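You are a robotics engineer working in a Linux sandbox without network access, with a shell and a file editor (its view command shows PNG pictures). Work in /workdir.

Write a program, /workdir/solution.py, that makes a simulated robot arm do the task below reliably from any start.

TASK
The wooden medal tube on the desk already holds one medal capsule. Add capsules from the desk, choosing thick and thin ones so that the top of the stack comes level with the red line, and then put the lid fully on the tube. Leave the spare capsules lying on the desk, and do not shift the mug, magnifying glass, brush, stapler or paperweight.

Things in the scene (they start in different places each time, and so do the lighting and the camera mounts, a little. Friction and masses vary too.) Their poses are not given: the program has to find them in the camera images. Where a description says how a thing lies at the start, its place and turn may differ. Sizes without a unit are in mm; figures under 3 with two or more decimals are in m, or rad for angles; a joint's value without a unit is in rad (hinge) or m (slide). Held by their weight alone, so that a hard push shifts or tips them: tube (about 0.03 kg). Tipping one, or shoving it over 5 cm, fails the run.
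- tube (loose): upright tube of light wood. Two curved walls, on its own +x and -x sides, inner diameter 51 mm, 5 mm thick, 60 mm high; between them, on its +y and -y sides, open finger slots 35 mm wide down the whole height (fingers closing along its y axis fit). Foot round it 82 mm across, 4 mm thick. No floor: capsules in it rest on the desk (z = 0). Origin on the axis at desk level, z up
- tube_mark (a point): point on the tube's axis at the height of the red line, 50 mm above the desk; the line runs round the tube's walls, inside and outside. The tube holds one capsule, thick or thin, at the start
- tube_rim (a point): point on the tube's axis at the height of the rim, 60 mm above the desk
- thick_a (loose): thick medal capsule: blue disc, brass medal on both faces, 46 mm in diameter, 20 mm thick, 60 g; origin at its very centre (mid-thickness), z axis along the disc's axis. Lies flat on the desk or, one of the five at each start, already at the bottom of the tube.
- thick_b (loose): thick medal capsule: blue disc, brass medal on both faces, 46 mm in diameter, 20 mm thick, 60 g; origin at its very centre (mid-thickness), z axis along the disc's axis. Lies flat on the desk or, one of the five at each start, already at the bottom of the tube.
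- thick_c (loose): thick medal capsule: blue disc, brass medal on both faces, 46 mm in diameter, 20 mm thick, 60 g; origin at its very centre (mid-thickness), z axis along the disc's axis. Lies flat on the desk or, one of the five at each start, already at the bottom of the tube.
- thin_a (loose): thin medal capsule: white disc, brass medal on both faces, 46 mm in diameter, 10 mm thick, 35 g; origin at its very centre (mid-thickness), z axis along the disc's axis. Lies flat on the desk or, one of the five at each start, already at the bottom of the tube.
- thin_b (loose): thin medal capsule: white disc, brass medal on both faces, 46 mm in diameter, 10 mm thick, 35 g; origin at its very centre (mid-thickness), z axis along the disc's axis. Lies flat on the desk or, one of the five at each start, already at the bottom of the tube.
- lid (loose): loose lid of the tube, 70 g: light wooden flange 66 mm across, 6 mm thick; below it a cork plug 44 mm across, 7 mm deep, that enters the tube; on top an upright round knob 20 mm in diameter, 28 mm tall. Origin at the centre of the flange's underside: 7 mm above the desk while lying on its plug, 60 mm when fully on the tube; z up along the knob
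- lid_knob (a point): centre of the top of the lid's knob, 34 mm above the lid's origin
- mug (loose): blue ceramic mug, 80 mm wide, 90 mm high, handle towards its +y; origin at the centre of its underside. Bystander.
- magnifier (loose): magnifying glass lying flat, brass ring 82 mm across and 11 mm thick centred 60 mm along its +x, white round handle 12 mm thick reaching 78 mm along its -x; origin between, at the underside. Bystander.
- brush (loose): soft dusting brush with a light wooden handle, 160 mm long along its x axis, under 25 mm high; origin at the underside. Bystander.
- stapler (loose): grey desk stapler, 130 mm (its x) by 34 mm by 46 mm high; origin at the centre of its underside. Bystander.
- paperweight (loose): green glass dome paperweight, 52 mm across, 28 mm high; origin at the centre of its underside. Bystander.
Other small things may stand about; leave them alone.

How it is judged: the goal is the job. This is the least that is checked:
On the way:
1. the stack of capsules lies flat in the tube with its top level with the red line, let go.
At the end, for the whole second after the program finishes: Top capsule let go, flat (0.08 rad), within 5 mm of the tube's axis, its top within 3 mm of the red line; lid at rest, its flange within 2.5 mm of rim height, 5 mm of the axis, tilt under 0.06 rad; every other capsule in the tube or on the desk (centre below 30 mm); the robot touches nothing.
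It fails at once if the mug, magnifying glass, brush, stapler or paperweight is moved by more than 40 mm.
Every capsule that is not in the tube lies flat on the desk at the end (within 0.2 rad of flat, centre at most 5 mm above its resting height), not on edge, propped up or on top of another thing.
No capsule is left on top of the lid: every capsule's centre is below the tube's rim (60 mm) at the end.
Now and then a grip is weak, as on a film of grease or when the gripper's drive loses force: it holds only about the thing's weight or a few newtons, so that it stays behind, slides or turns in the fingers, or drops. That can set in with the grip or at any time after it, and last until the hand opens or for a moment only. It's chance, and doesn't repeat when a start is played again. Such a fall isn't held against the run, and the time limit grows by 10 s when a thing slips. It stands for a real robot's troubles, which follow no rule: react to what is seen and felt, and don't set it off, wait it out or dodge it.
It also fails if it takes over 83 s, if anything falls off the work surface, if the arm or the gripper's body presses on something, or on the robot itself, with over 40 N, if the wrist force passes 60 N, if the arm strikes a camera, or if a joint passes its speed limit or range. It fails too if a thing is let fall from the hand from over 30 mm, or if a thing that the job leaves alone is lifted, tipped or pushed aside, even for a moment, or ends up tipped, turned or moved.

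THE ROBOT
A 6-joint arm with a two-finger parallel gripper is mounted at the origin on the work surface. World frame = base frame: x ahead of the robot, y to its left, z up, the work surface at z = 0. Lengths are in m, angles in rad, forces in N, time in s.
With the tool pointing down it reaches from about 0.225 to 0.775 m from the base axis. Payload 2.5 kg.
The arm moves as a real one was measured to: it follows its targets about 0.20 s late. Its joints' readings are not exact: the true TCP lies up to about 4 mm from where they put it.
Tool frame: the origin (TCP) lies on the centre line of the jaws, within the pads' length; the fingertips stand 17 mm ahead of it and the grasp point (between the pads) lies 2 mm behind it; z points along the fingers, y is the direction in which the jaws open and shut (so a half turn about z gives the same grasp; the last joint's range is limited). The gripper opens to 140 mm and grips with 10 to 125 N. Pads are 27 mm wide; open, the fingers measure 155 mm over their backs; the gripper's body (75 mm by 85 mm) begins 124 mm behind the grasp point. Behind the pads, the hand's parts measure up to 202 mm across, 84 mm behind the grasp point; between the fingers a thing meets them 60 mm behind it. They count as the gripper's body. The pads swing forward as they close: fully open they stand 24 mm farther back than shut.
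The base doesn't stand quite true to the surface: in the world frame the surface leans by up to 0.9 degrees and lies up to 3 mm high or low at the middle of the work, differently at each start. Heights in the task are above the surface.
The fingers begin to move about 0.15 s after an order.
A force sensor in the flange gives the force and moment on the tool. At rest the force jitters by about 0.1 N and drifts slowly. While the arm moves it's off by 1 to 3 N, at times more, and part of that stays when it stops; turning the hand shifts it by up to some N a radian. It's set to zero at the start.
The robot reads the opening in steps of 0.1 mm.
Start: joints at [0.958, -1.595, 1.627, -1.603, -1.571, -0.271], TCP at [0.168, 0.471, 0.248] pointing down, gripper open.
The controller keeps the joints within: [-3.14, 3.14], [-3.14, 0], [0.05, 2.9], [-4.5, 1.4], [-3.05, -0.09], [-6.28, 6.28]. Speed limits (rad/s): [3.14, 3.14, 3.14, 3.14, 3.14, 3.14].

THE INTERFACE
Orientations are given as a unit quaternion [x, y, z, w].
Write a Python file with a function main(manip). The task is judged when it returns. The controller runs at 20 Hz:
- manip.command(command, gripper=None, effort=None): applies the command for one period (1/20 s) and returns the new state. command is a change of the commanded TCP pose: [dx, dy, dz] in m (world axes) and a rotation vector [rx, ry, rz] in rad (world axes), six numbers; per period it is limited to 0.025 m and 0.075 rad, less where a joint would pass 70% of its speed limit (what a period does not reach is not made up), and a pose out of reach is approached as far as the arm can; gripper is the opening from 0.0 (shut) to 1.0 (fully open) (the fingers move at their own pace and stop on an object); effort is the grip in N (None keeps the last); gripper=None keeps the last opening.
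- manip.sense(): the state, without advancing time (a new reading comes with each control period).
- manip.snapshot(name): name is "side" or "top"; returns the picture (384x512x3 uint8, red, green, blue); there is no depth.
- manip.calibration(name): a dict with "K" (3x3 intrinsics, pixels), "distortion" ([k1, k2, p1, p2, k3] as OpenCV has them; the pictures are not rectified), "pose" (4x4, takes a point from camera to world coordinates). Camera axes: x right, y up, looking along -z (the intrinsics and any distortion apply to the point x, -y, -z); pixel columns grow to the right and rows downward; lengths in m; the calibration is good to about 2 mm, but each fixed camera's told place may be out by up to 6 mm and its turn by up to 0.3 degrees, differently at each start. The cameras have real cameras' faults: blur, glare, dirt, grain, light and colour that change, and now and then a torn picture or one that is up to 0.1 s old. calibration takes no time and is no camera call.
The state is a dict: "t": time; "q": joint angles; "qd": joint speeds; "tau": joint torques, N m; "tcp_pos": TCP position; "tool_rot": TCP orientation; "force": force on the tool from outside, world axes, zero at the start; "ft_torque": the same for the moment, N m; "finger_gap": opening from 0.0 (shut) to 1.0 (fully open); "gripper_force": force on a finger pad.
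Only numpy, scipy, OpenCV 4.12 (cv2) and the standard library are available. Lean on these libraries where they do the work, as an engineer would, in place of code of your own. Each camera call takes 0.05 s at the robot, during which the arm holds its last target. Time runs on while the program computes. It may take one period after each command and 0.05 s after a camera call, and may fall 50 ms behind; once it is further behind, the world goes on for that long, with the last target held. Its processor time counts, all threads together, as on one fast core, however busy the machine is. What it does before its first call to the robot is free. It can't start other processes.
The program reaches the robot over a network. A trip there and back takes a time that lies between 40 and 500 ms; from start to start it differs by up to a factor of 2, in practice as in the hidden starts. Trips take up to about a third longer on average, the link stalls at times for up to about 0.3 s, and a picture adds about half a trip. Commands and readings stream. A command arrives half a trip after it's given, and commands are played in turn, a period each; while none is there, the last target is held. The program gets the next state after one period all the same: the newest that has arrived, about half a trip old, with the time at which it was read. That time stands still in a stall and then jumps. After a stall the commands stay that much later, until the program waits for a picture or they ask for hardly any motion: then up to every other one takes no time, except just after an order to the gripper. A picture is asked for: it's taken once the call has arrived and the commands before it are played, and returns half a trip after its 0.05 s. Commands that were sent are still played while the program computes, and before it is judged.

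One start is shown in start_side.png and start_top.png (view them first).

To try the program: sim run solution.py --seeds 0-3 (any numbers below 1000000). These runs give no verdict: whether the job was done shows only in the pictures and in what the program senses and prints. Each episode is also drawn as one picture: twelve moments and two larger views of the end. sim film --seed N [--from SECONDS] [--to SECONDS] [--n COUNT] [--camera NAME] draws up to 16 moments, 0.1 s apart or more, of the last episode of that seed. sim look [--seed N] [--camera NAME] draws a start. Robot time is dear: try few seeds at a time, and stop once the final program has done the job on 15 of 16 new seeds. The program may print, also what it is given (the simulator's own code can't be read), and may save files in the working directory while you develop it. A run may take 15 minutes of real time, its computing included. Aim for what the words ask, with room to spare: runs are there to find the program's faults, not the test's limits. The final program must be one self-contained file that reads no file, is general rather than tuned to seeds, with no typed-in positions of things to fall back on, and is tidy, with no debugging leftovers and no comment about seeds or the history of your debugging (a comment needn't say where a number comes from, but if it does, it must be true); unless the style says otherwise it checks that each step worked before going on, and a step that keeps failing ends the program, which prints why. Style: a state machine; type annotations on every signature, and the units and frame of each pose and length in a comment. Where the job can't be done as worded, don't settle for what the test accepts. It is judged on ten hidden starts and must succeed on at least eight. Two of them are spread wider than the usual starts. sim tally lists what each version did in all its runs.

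View /workdir/start_side.png

View /workdir/start_top.png

```bash
cd /workdir; ls -la; sim --help; sim run --help; sim look --help; sim film --help; nproc; python3 -V
```

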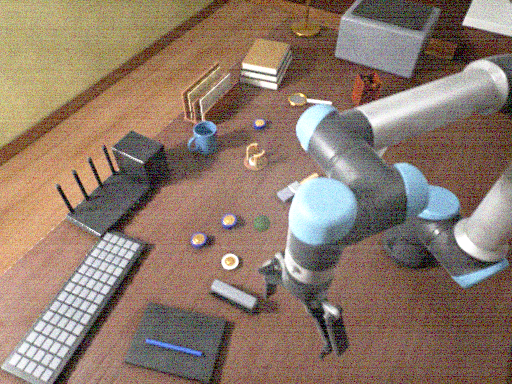

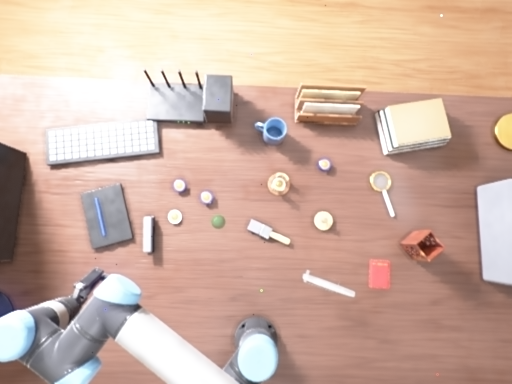

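```text
total 696
drwxr-xr-x  3 agent agent   4096 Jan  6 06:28 .
drwxr-xr-x 23 root  root    4096 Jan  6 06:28 ..
drwxr-xr-x  2 agent agent   4096 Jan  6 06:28 pics
-rw-r--r--  1 agent agent 495268 Jan  1  1970 start_side.png
-rw-r--r--  1 agent agent 201126 Jan  1  1970 start_top.png
usage: sim [-h] {run,look,film,tally} ...

positional arguments:
  {run,look,film,tally}

options:
  -h, --help            show this help message and exit
usage: sim run [-h] [--seeds SEEDS] [--film] program

positional arguments:
  program

options:
  -h, --help     show this help message and exit
  --seeds SEEDS
  --film
usage: sim look [-h] [--seed SEED] [--camera CAMERA]

options:
  -h, --help       show this help message and exit
  --seed SEED
  --camera CAMERA
usage: sim film [-h] [--seed SEED] [--from START] [--to STOP] [--n N]
                [--camera CAMERA]

options:
  -h, --help       show this help message and exit
  --seed SEED
  --from START
  --to STOP
  --n N
  --camera CAMERA
4
Python 3.13.15
```

```bash
cd /workdir; ls pics; python3 -c "
import cv2
a=cv2.imread('start_top.png')[110:300,130:420];b=cv2.imread('start_side.png')[80:320,160:400]
cv2.imwrite('/tmp/a.png',cv2.resize(a,None,fx=5,fy=5,interpolation=cv2.INTER_CUBIC));cv2.imwrite('/tmp/b.png',cv2.resize(b,None,fx=5,fy=5,interpolation=cv2.INTER_CUBIC))"; sim look --seed 1; sim look --seed 2 --camera top; sim tally; ls -la pics; pip list 2>/dev/null
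```

View /tmp/a.png

View /tmp/b.png

```text
picture: /workdir/pics/look_1.png
picture: /workdir/pics/look_2.png
no runs yet
total 612
drwxr-xr-x 2 agent agent   4096 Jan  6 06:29 .
drwxr-xr-x 3 agent agent   4096 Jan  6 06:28 ..
-rw-r--r-- 1 agent agent 305769 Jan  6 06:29 look_1.png
-rw-r--r-- 1 agent agent 310323 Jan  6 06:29 look_2.png
```

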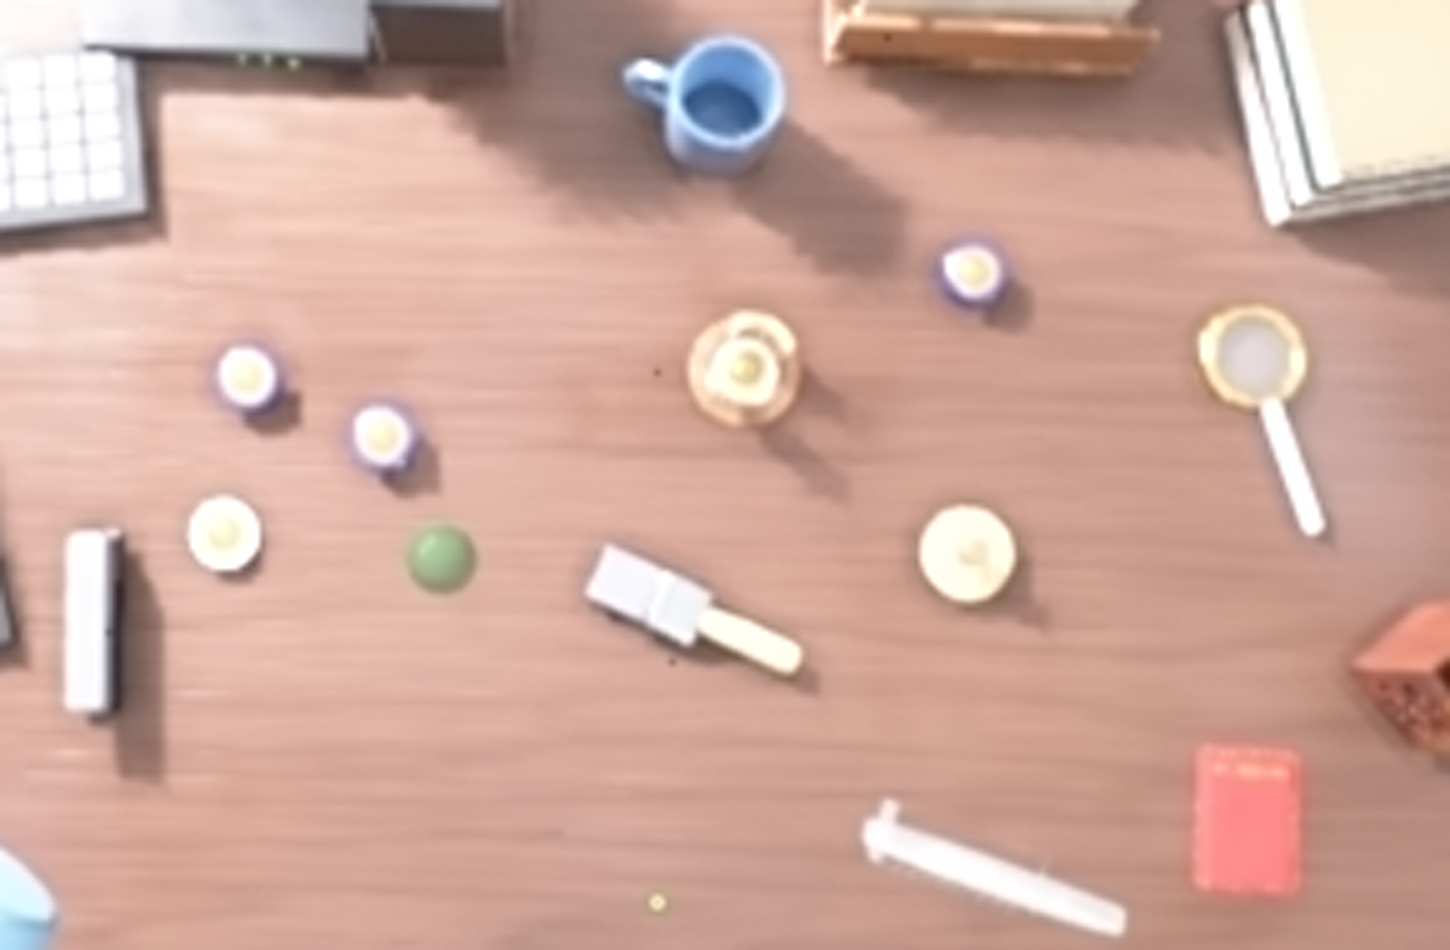

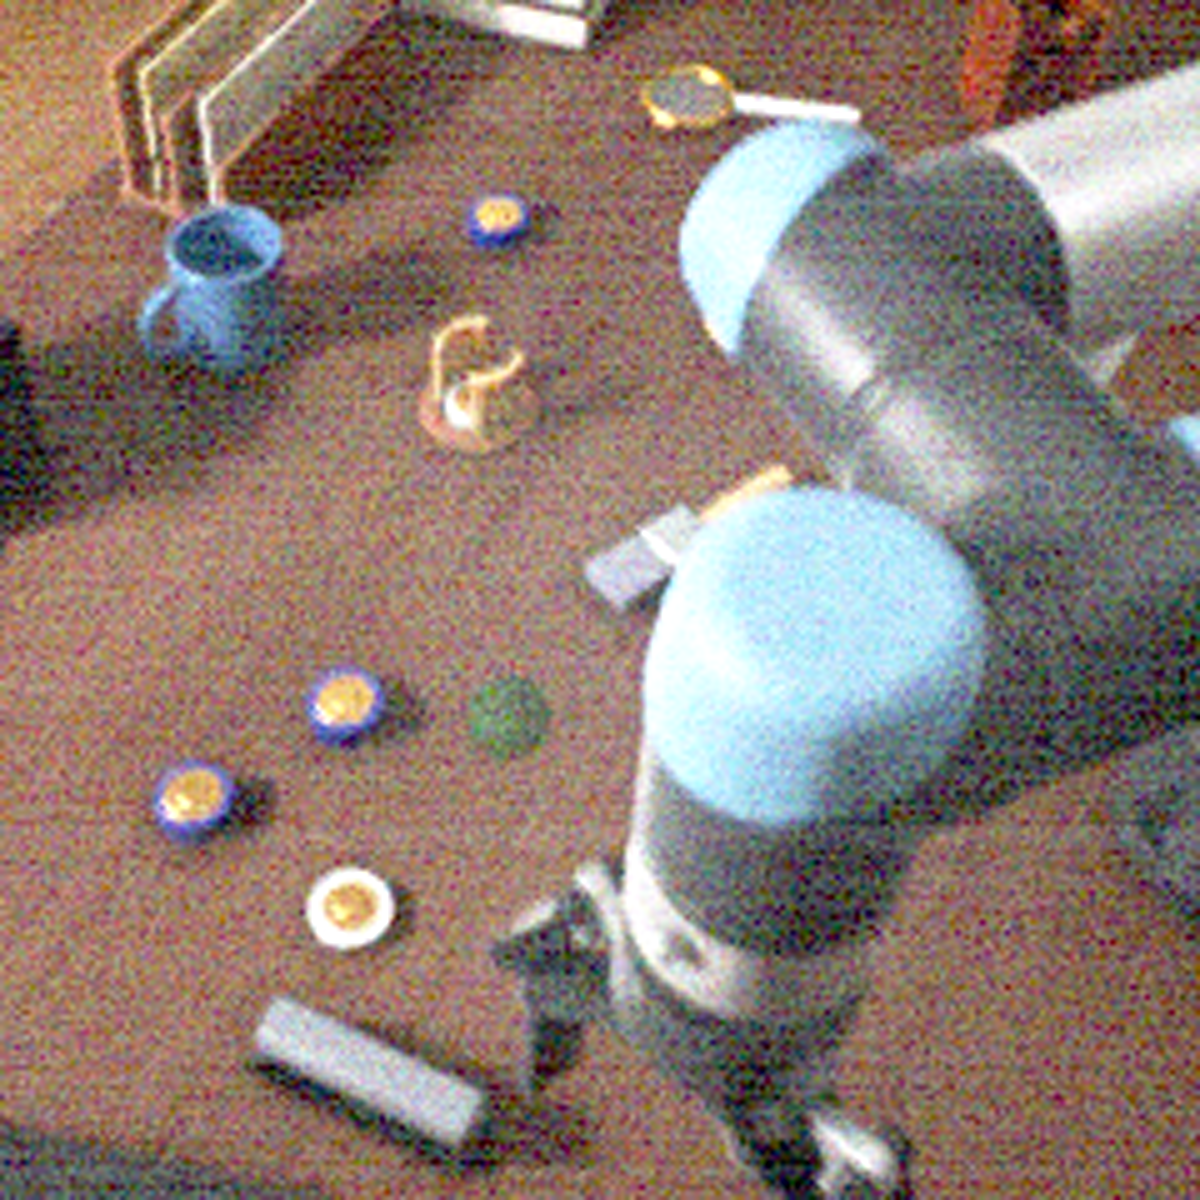

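View /workdir/pics/look_1.png

View /workdir/pics/look_2.png

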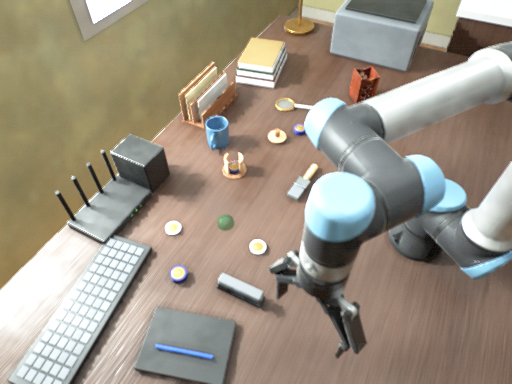

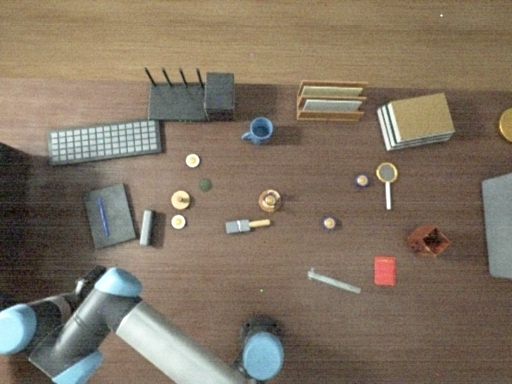

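```bash
mkdir -p /workdir/dev /workdir/data; cd /workdir; cat > dev/collect.py <<'E'
import numpy as np, time, os, glob
def main(manip):
    s=manip.sense(); ts=[s['t']]
    out={}
    for n in ('top','side'):
        c=manip.calibration(n)
        for k in c: out[n+'_'+k]=np.array(c[k])
        ims=[]
        for i in range(3):
            ims.append(manip.snapshot(n)); ts.append(manip.sense()['t'])
        out[n]=np.array(ims)
    print(np.round(ts,2)); print(np.round(out['top_pose'][:3,3],3),np.round(out['side_pose'][:3,3],3), out['top_K'][0,0])
    k=len(glob.glob('/workdir/data/c_*.npz'))
    np.savez('/workdir/data/c_%d.npz'%(abs(hash(float(out['top_pose'][0,3])))%100000),**out)
    print('file',abs(hash(float(out['top_pose'][0,3])))%100000)
    if k==0:
        print(s)
        for k in out:
            if '_' in k: print(k,out[k])
E
time sim run dev/collect.py --seeds 0-7; ls data pics
```

```text
seed 0: ran (2.31 s)
  peaks (forces smoothed over 0.04 s; joint_speed as a share of its limit): {'wrist_N': 0.02, 'joint_speed': 0.0}
  printed:
    [0.   0.13 0.27 0.47 0.62 0.81 0.97]
    [0.335 0.02  1.241] [0.113 0.746 0.974] 341.26933333333335
    file 92416
seed 1: ran (2.12 s)
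  peaks (forces smoothed over 0.04 s; joint_speed as a share of its limit): {'wrist_N': 0.02, 'joint_speed': 0.0}
  printed:
    [0.   0.1  0.23 0.38 0.52 0.66 0.79]
    [0.333 0.042 1.262] [0.125 0.769 0.983] 341.26933333333335
    file 30400
seed 2: ran (2.25 s)
  peaks (forces smoothed over 0.04 s; joint_speed as a share of its limit): {'wrist_N': 0.02, 'joint_speed': 0.0}
  printed:
    [0.   0.21 0.36 0.5  0.64 0.78 0.92]
    [0.325 0.045 1.264] [0.106 0.762 1.007] 341.26933333333335
    file 92288
    {'t': 0.0, 'q': array([ 0.957708, -1.5945  ,  1.6272  , -1.6035  , -1.5708  , -0.271296]), 'qd': array([-0.00078091, -0.00091283,  0.00115657,  0.0013156 ,  0.0009704 ,
           -0.00151034]), 'tau': array([ 9.30645766e-02, -2.28502001e+01, -2.36915085e+01, -2.65243500e+00,
           -6.24156671e-04, -1.66292989e-02]), 'tcp_pos': array([0.16758469, 0.47108787, 0.24819886]), 'tool_rot': array([8.17060671e-01, 5.76551698e-01, 2.34752427e-06, 1.11146194e-06]), 'force': array([0., 0., 0.]), 'ft_torque': array([-0.00017968,  0.00170041,  0.00128227]), 'gripper_force': 0.0, 'finger_gap': 1.0004285714285712}
    top_K [[341.26933333   0.         255.5       ]
     [  0.         341.26933333 191.5       ]
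     [  0.           0.           1.        ]]
    top_distortion [-0.05  0.06  0.    0.    0.  ]
    top_pose [[ 0.01440734  0.98745297 -0.15725477  0.32548617]
     [-0.99977003  0.01672471  0.01342304  0.04502311]
     [ 0.01588466  0.15702522  0.98746684  1.26411726]
     [ 0.          0.          0.          1.        ]]
    side_K [[391.672   0.    253.028]
     [  0.    391.672 173.652]
     [  0.      0.      1.   ]]
    side_distortion [0. 0. 0. 0. 0.]
    side_pose [[-0.87051438  0.3621049  -0.33329378  0.10640504]
     [-0.49210673 -0.64867153  0.58056542  0.76208213]
     [-0.0059726   0.66940667  0.74287216  1.00701564]
     [ 0.          0.          0.          1.        ]]
seed 3: ran (1.98 s)
  peaks (forces smoothed over 0.04 s; joint_speed as a share of its limit): {'wrist_N': 0.02, 'joint_speed': 0.0}
  printed:
    [0.   0.09 0.2  0.32 0.42 0.55 0.67]
    [0.323 0.036 1.261] [0.078 0.774 0.96 ] 341.26933333333335
    file 92992
seed 4: ran (2.05 s)
  peaks (forces smoothed over 0.04 s; joint_speed as a share of its limit): {'wrist_N': 0.03, 'joint_speed': 0.0}
  printed:
    [0.   0.1  0.22 0.35 0.48 0.6  0.72]
    [0.33  0.031 1.268] [0.137 0.744 0.998] 341.26933333333335
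    file 9408
seed 5: ran (2.5 s)
  peaks (forces smoothed over 0.04 s; joint_speed as a share of its limit): {'wrist_N': 0.02, 'joint_speed': 0.0}
  printed:
    [0.   0.12 0.48 0.66 0.82 0.99 1.16]
    [0.328 0.037 1.25 ] [0.096 0.753 0.993] 341.26933333333335
    file 96512
seed 6: ran (2.26 s)
  peaks (forces smoothed over 0.04 s; joint_speed as a share of its limit): {'wrist_N': 0.02, 'joint_speed': 0.0}
  printed:
    [0.   0.12 0.28 0.44 0.59 0.75 0.92]
    [0.368 0.024 1.257] [0.124 0.752 0.987] 341.26933333333335
    file 27712
seed 7: ran (2.0 s)
  peaks (forces smoothed over 0.04 s; joint_speed as a share of its limit): {'wrist_N': 0.03, 'joint_speed': 0.0}
  printed:
    [0.   0.09 0.2  0.33 0.44 0.57 0.68]
    [0.305 0.017 1.244] [0.088 0.738 0.992] 341.26933333333335
    file 17888
8 run
data:
c_17888.npz
c_27712.npz
c_30400.npz
c_92288.npz
c_92416.npz
c_92992.npz
c_9408.npz
c_96512.npz

pics:
look_1.png
look_2.png

real	0m38.947s
user	0m0.028s
sys	0m0.047s
```

```bash
cd /workdir/data; i=0; for f in 92416 30400 92288 92992 9408 96512 27712 17888; do mv c_$f.npz s$i.npz; i=$((i+1)); done; cd ..; cat > dev/ortho.py <<'E'
import numpy as np, cv2
def proj(d,n,P):
    T=d[n+'_pose'];K=d[n+'_K'];D=d[n+'_distortion']
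    pc=(P-T[:3,3])@T[:3,:3]*[1,-1,-1]
    x=pc[...,0]/pc[...,2];y=pc[...,1]/pc[...,2];r=x*x+y*y;f=1+D[0]*r+D[1]*r*r
    return np.stack([K[0,0]*x*f+K[0,2],K[1,1]*y*f+K[1,2]],-1).astype(np.float32)
def ortho(d,n,im,z=0.01,res=0.001):
    xs=np.arange(0.8,0.2,-res);ys=np.arange(0.5,-0.5,-res)
    X,Y=np.meshgrid(xs,ys,indexing='ij')
    uv=proj(d,n,np.stack([X,Y,X*0+z],-1))
    return cv2.remap(im,uv[...,0],uv[...,1],cv2.INTER_CUBIC)
if __name__=='__main__':
  for n in ('top','side'):
    o=[]
    for i in range(8):
        d=np.load(f'data/s{i}.npz'); im=np.median(d[n],0).astype(np.uint8)[...,::-1].copy()
        o.append(ortho(d,n,im))
    cv2.imwrite(f'/tmp/{n}.png',np.vstack([np.hstack(o[i:i+2]) for i in range(0,8,2)]))
E
python3 dev/ortho.py
```

View /tmp/top.png

View /tmp/side.png

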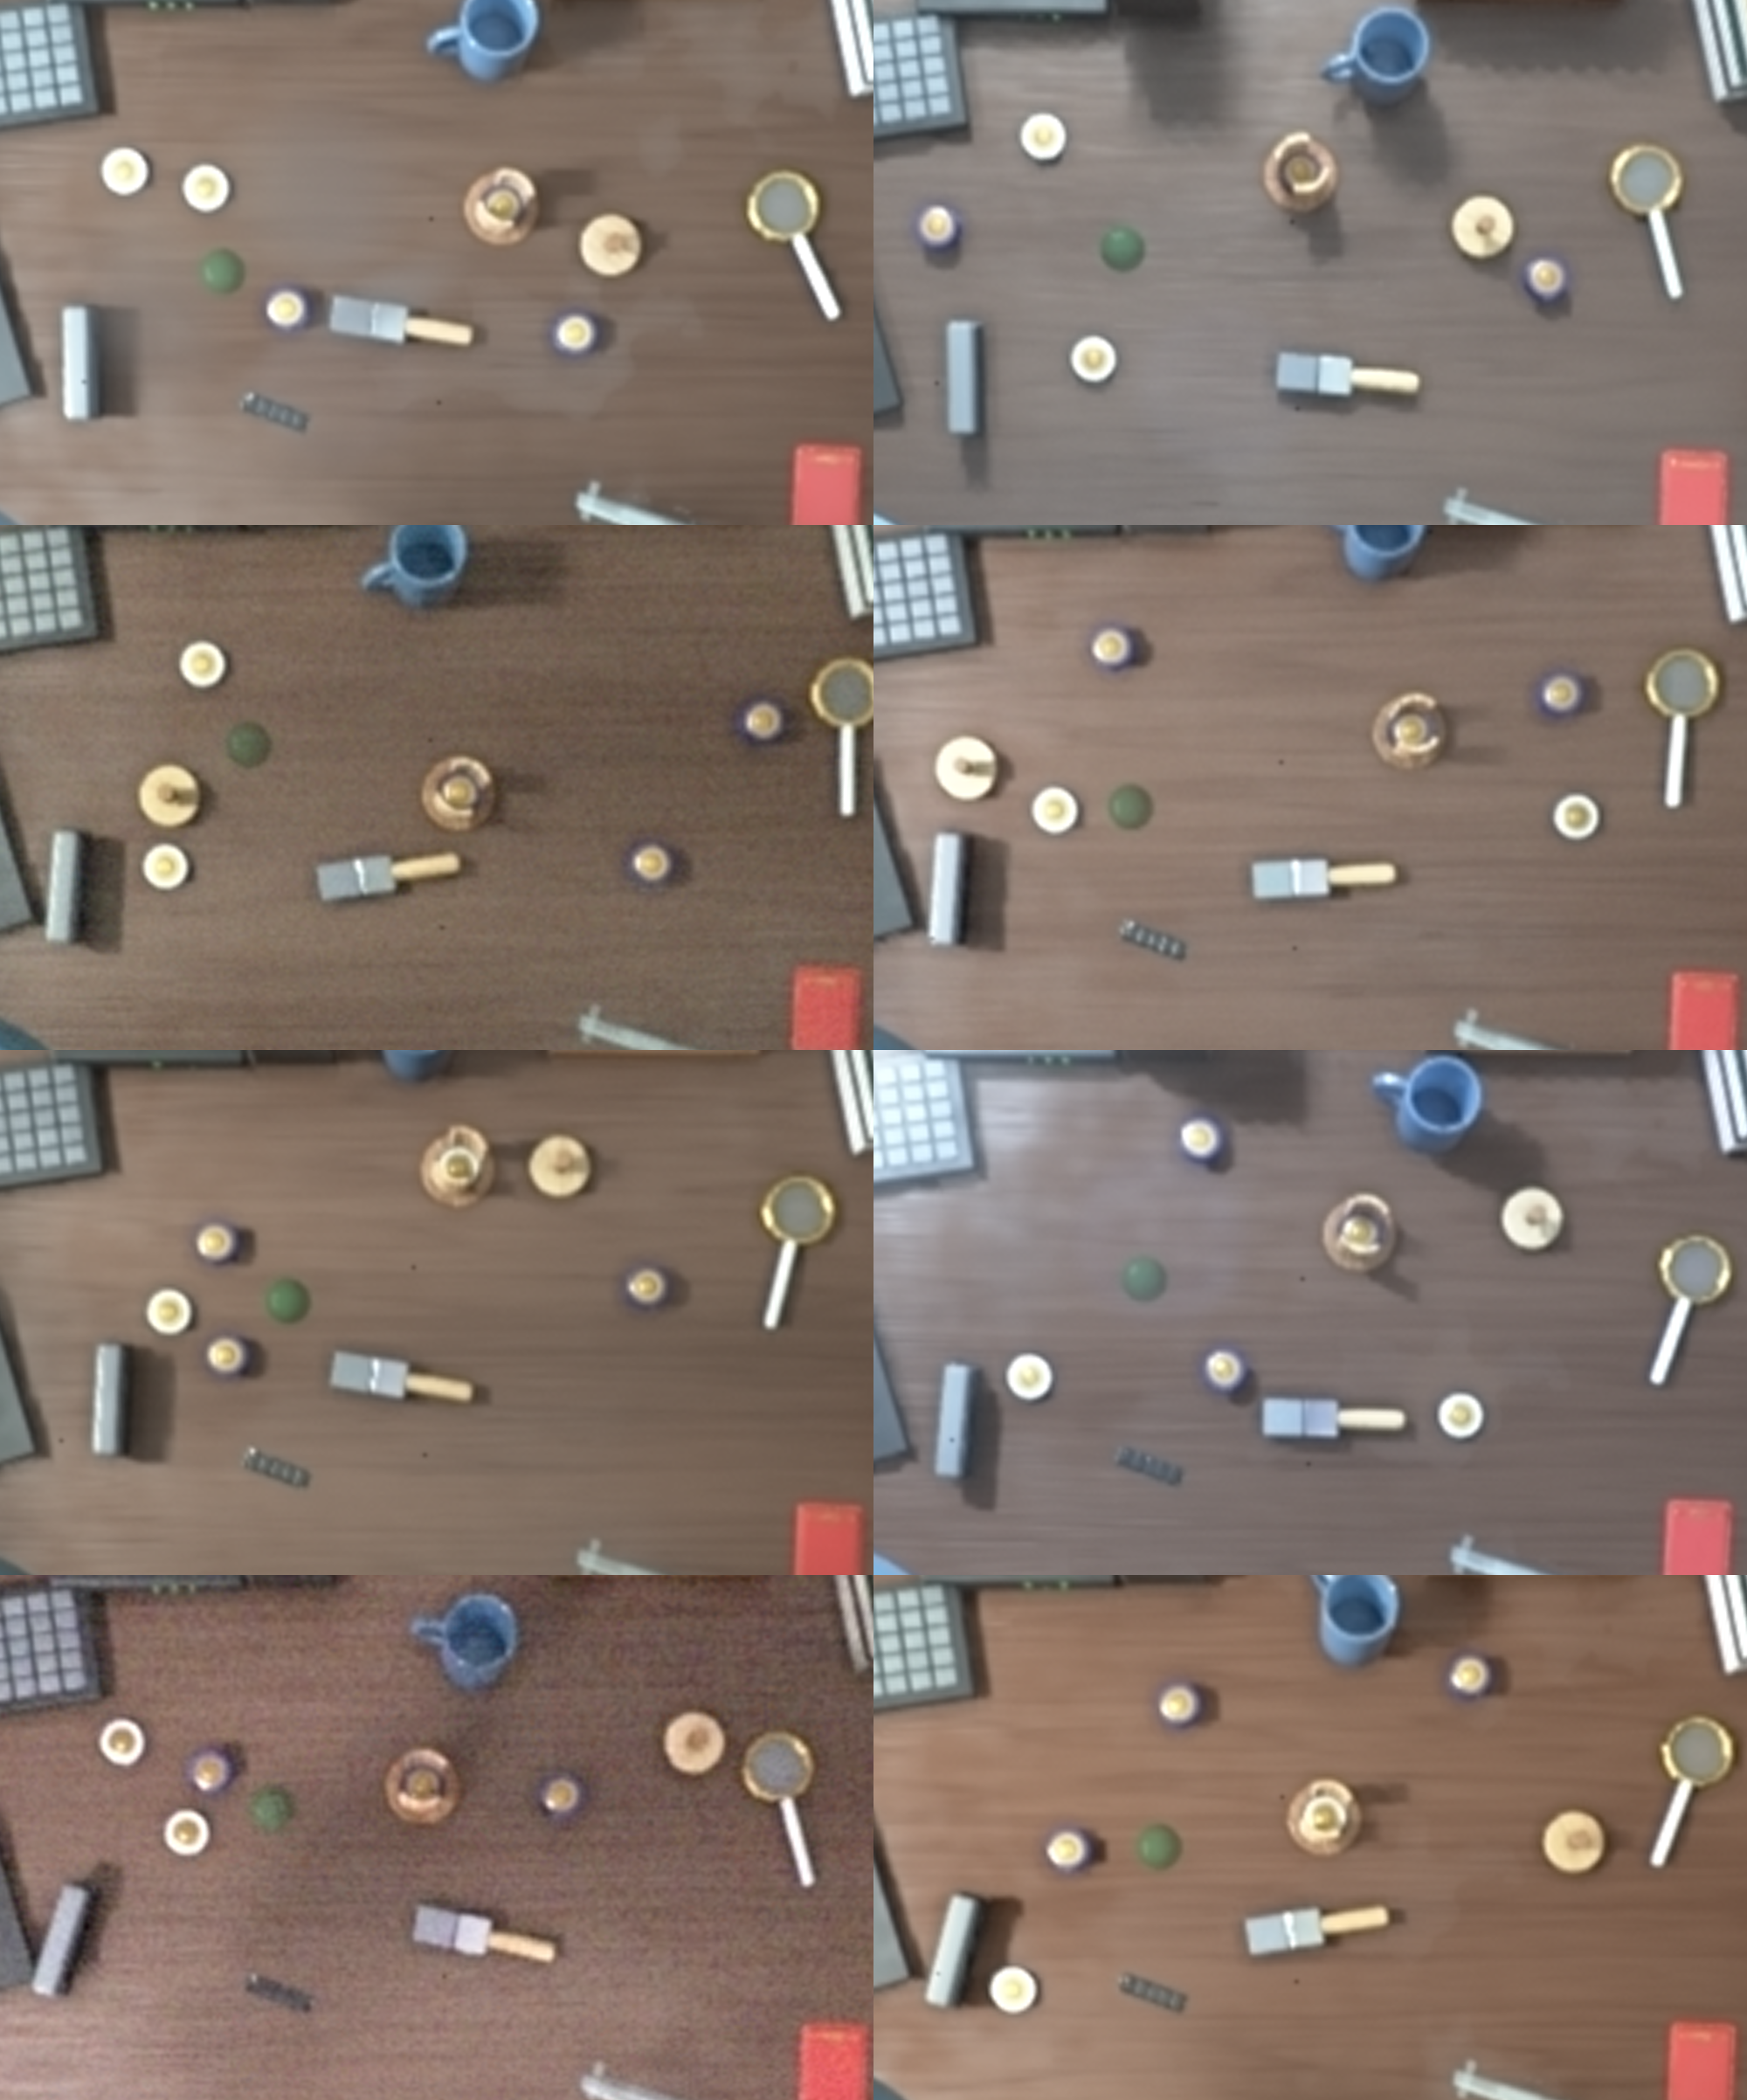

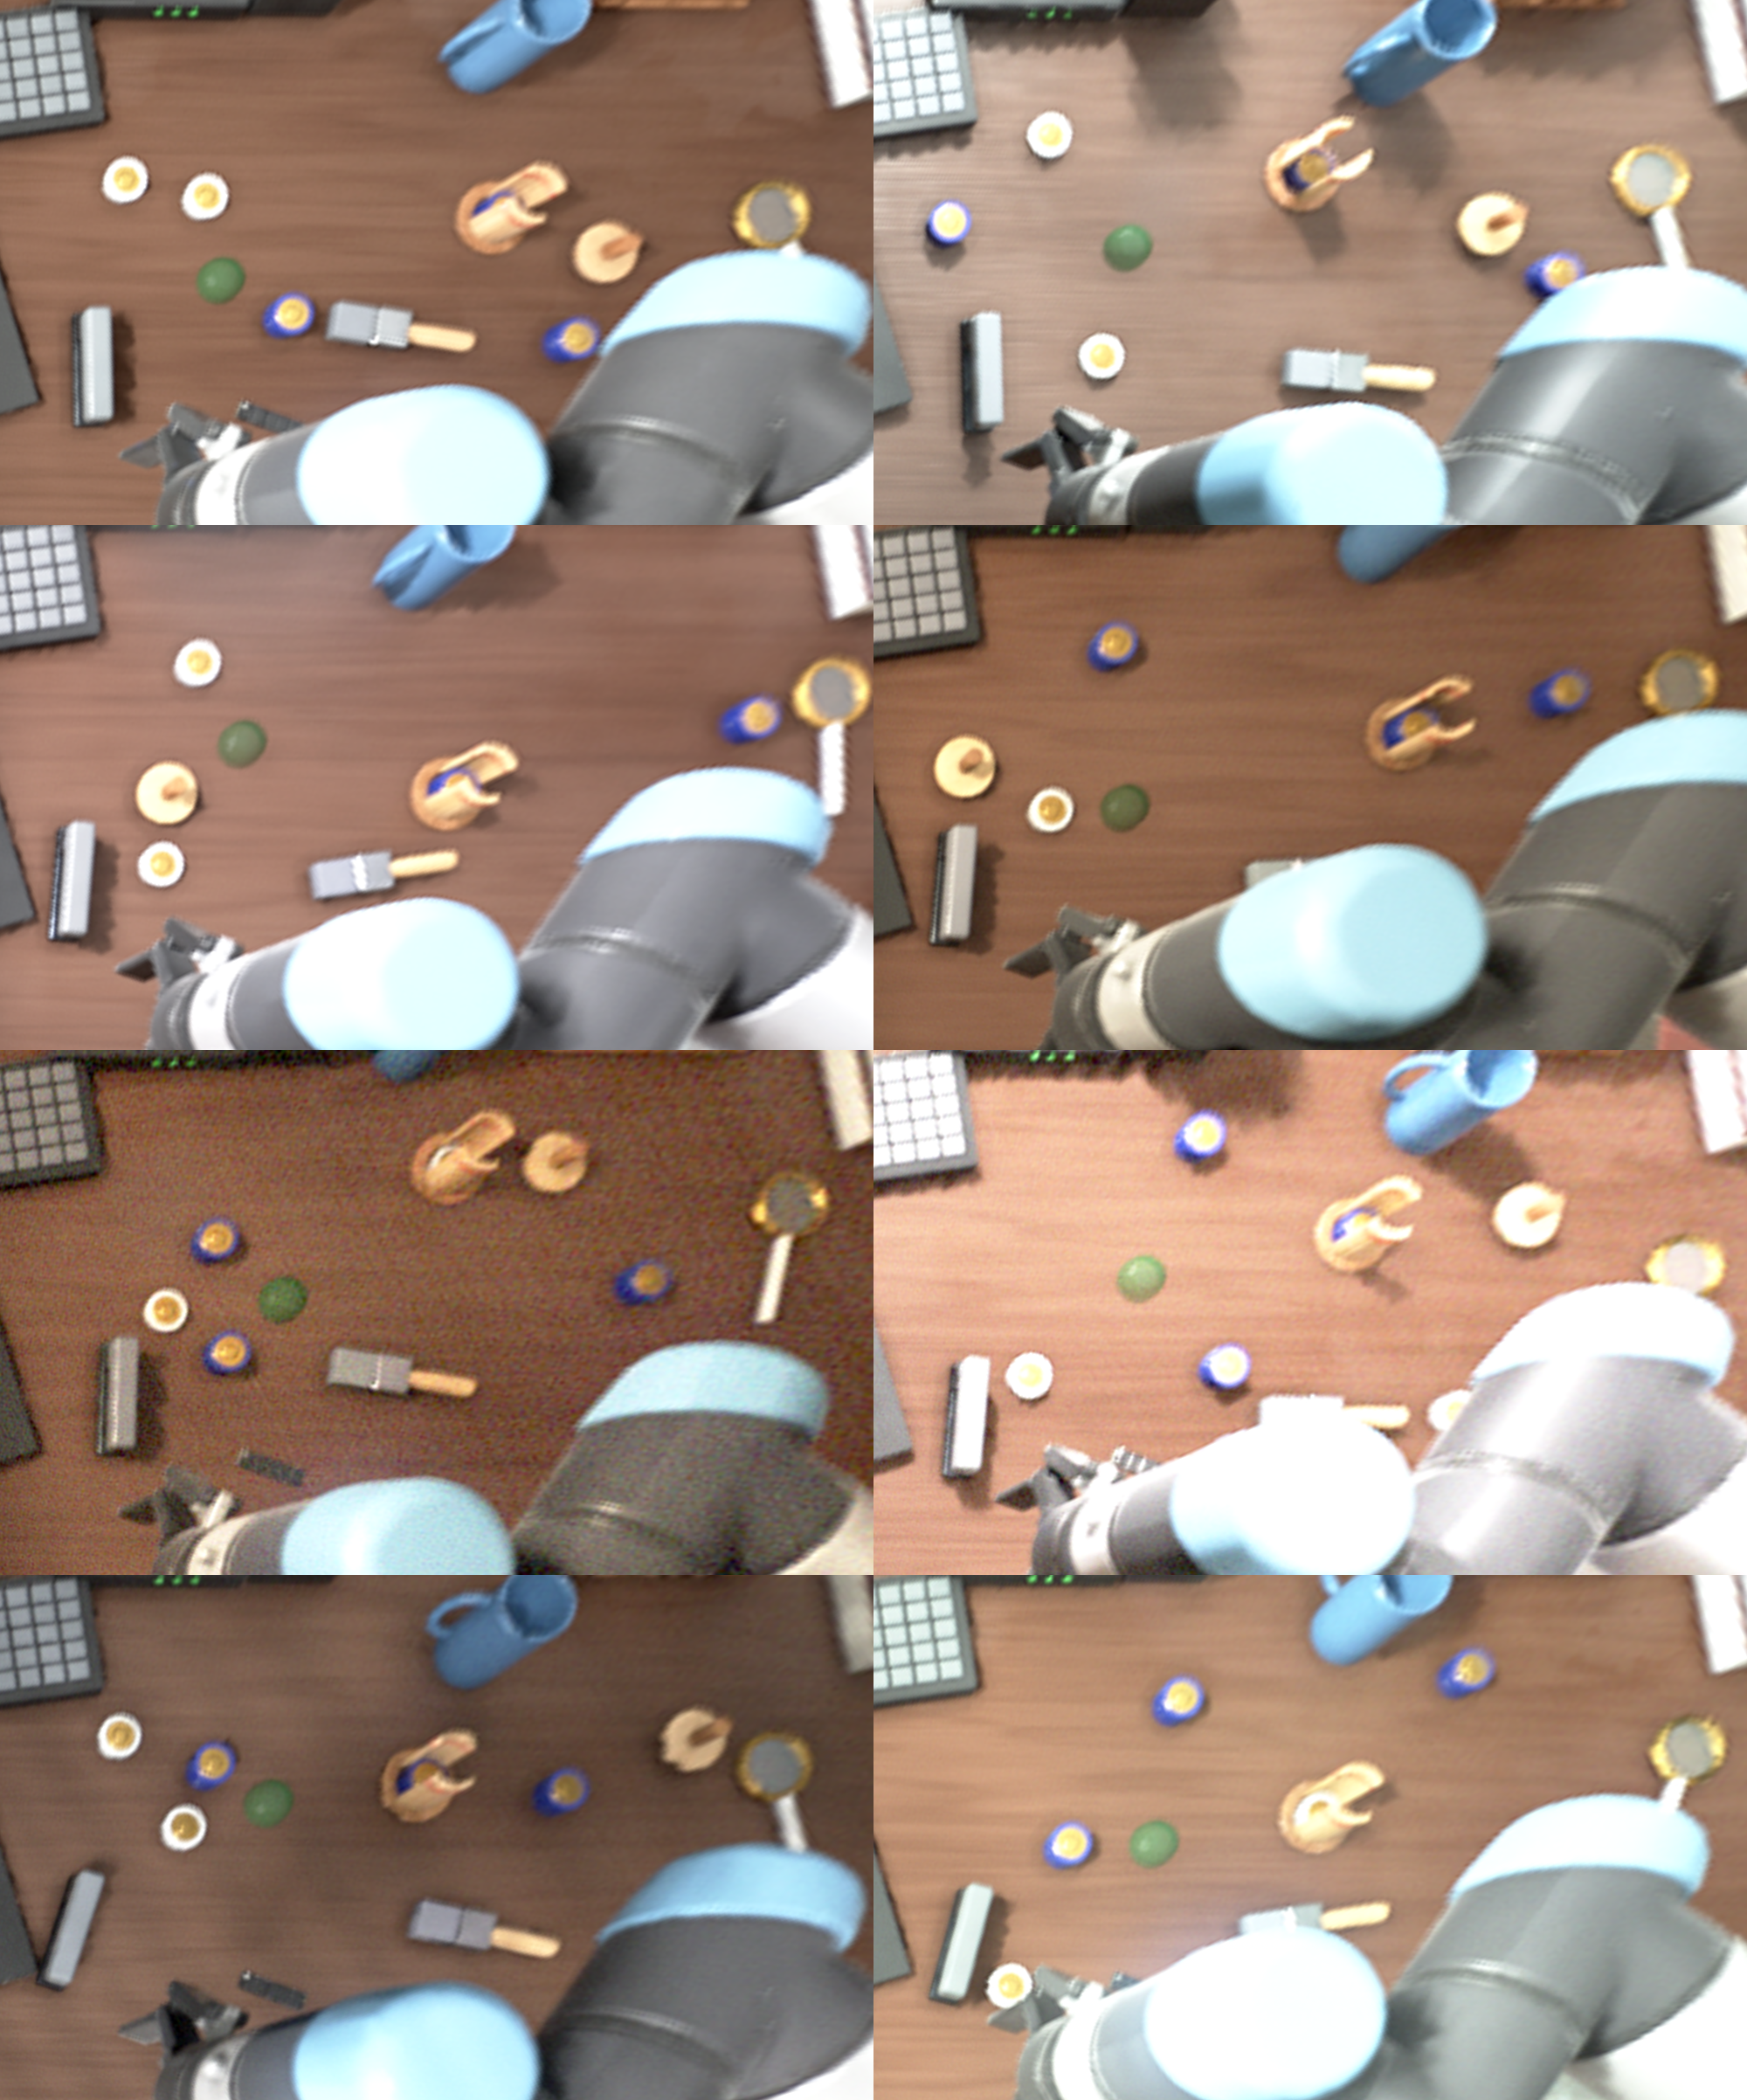

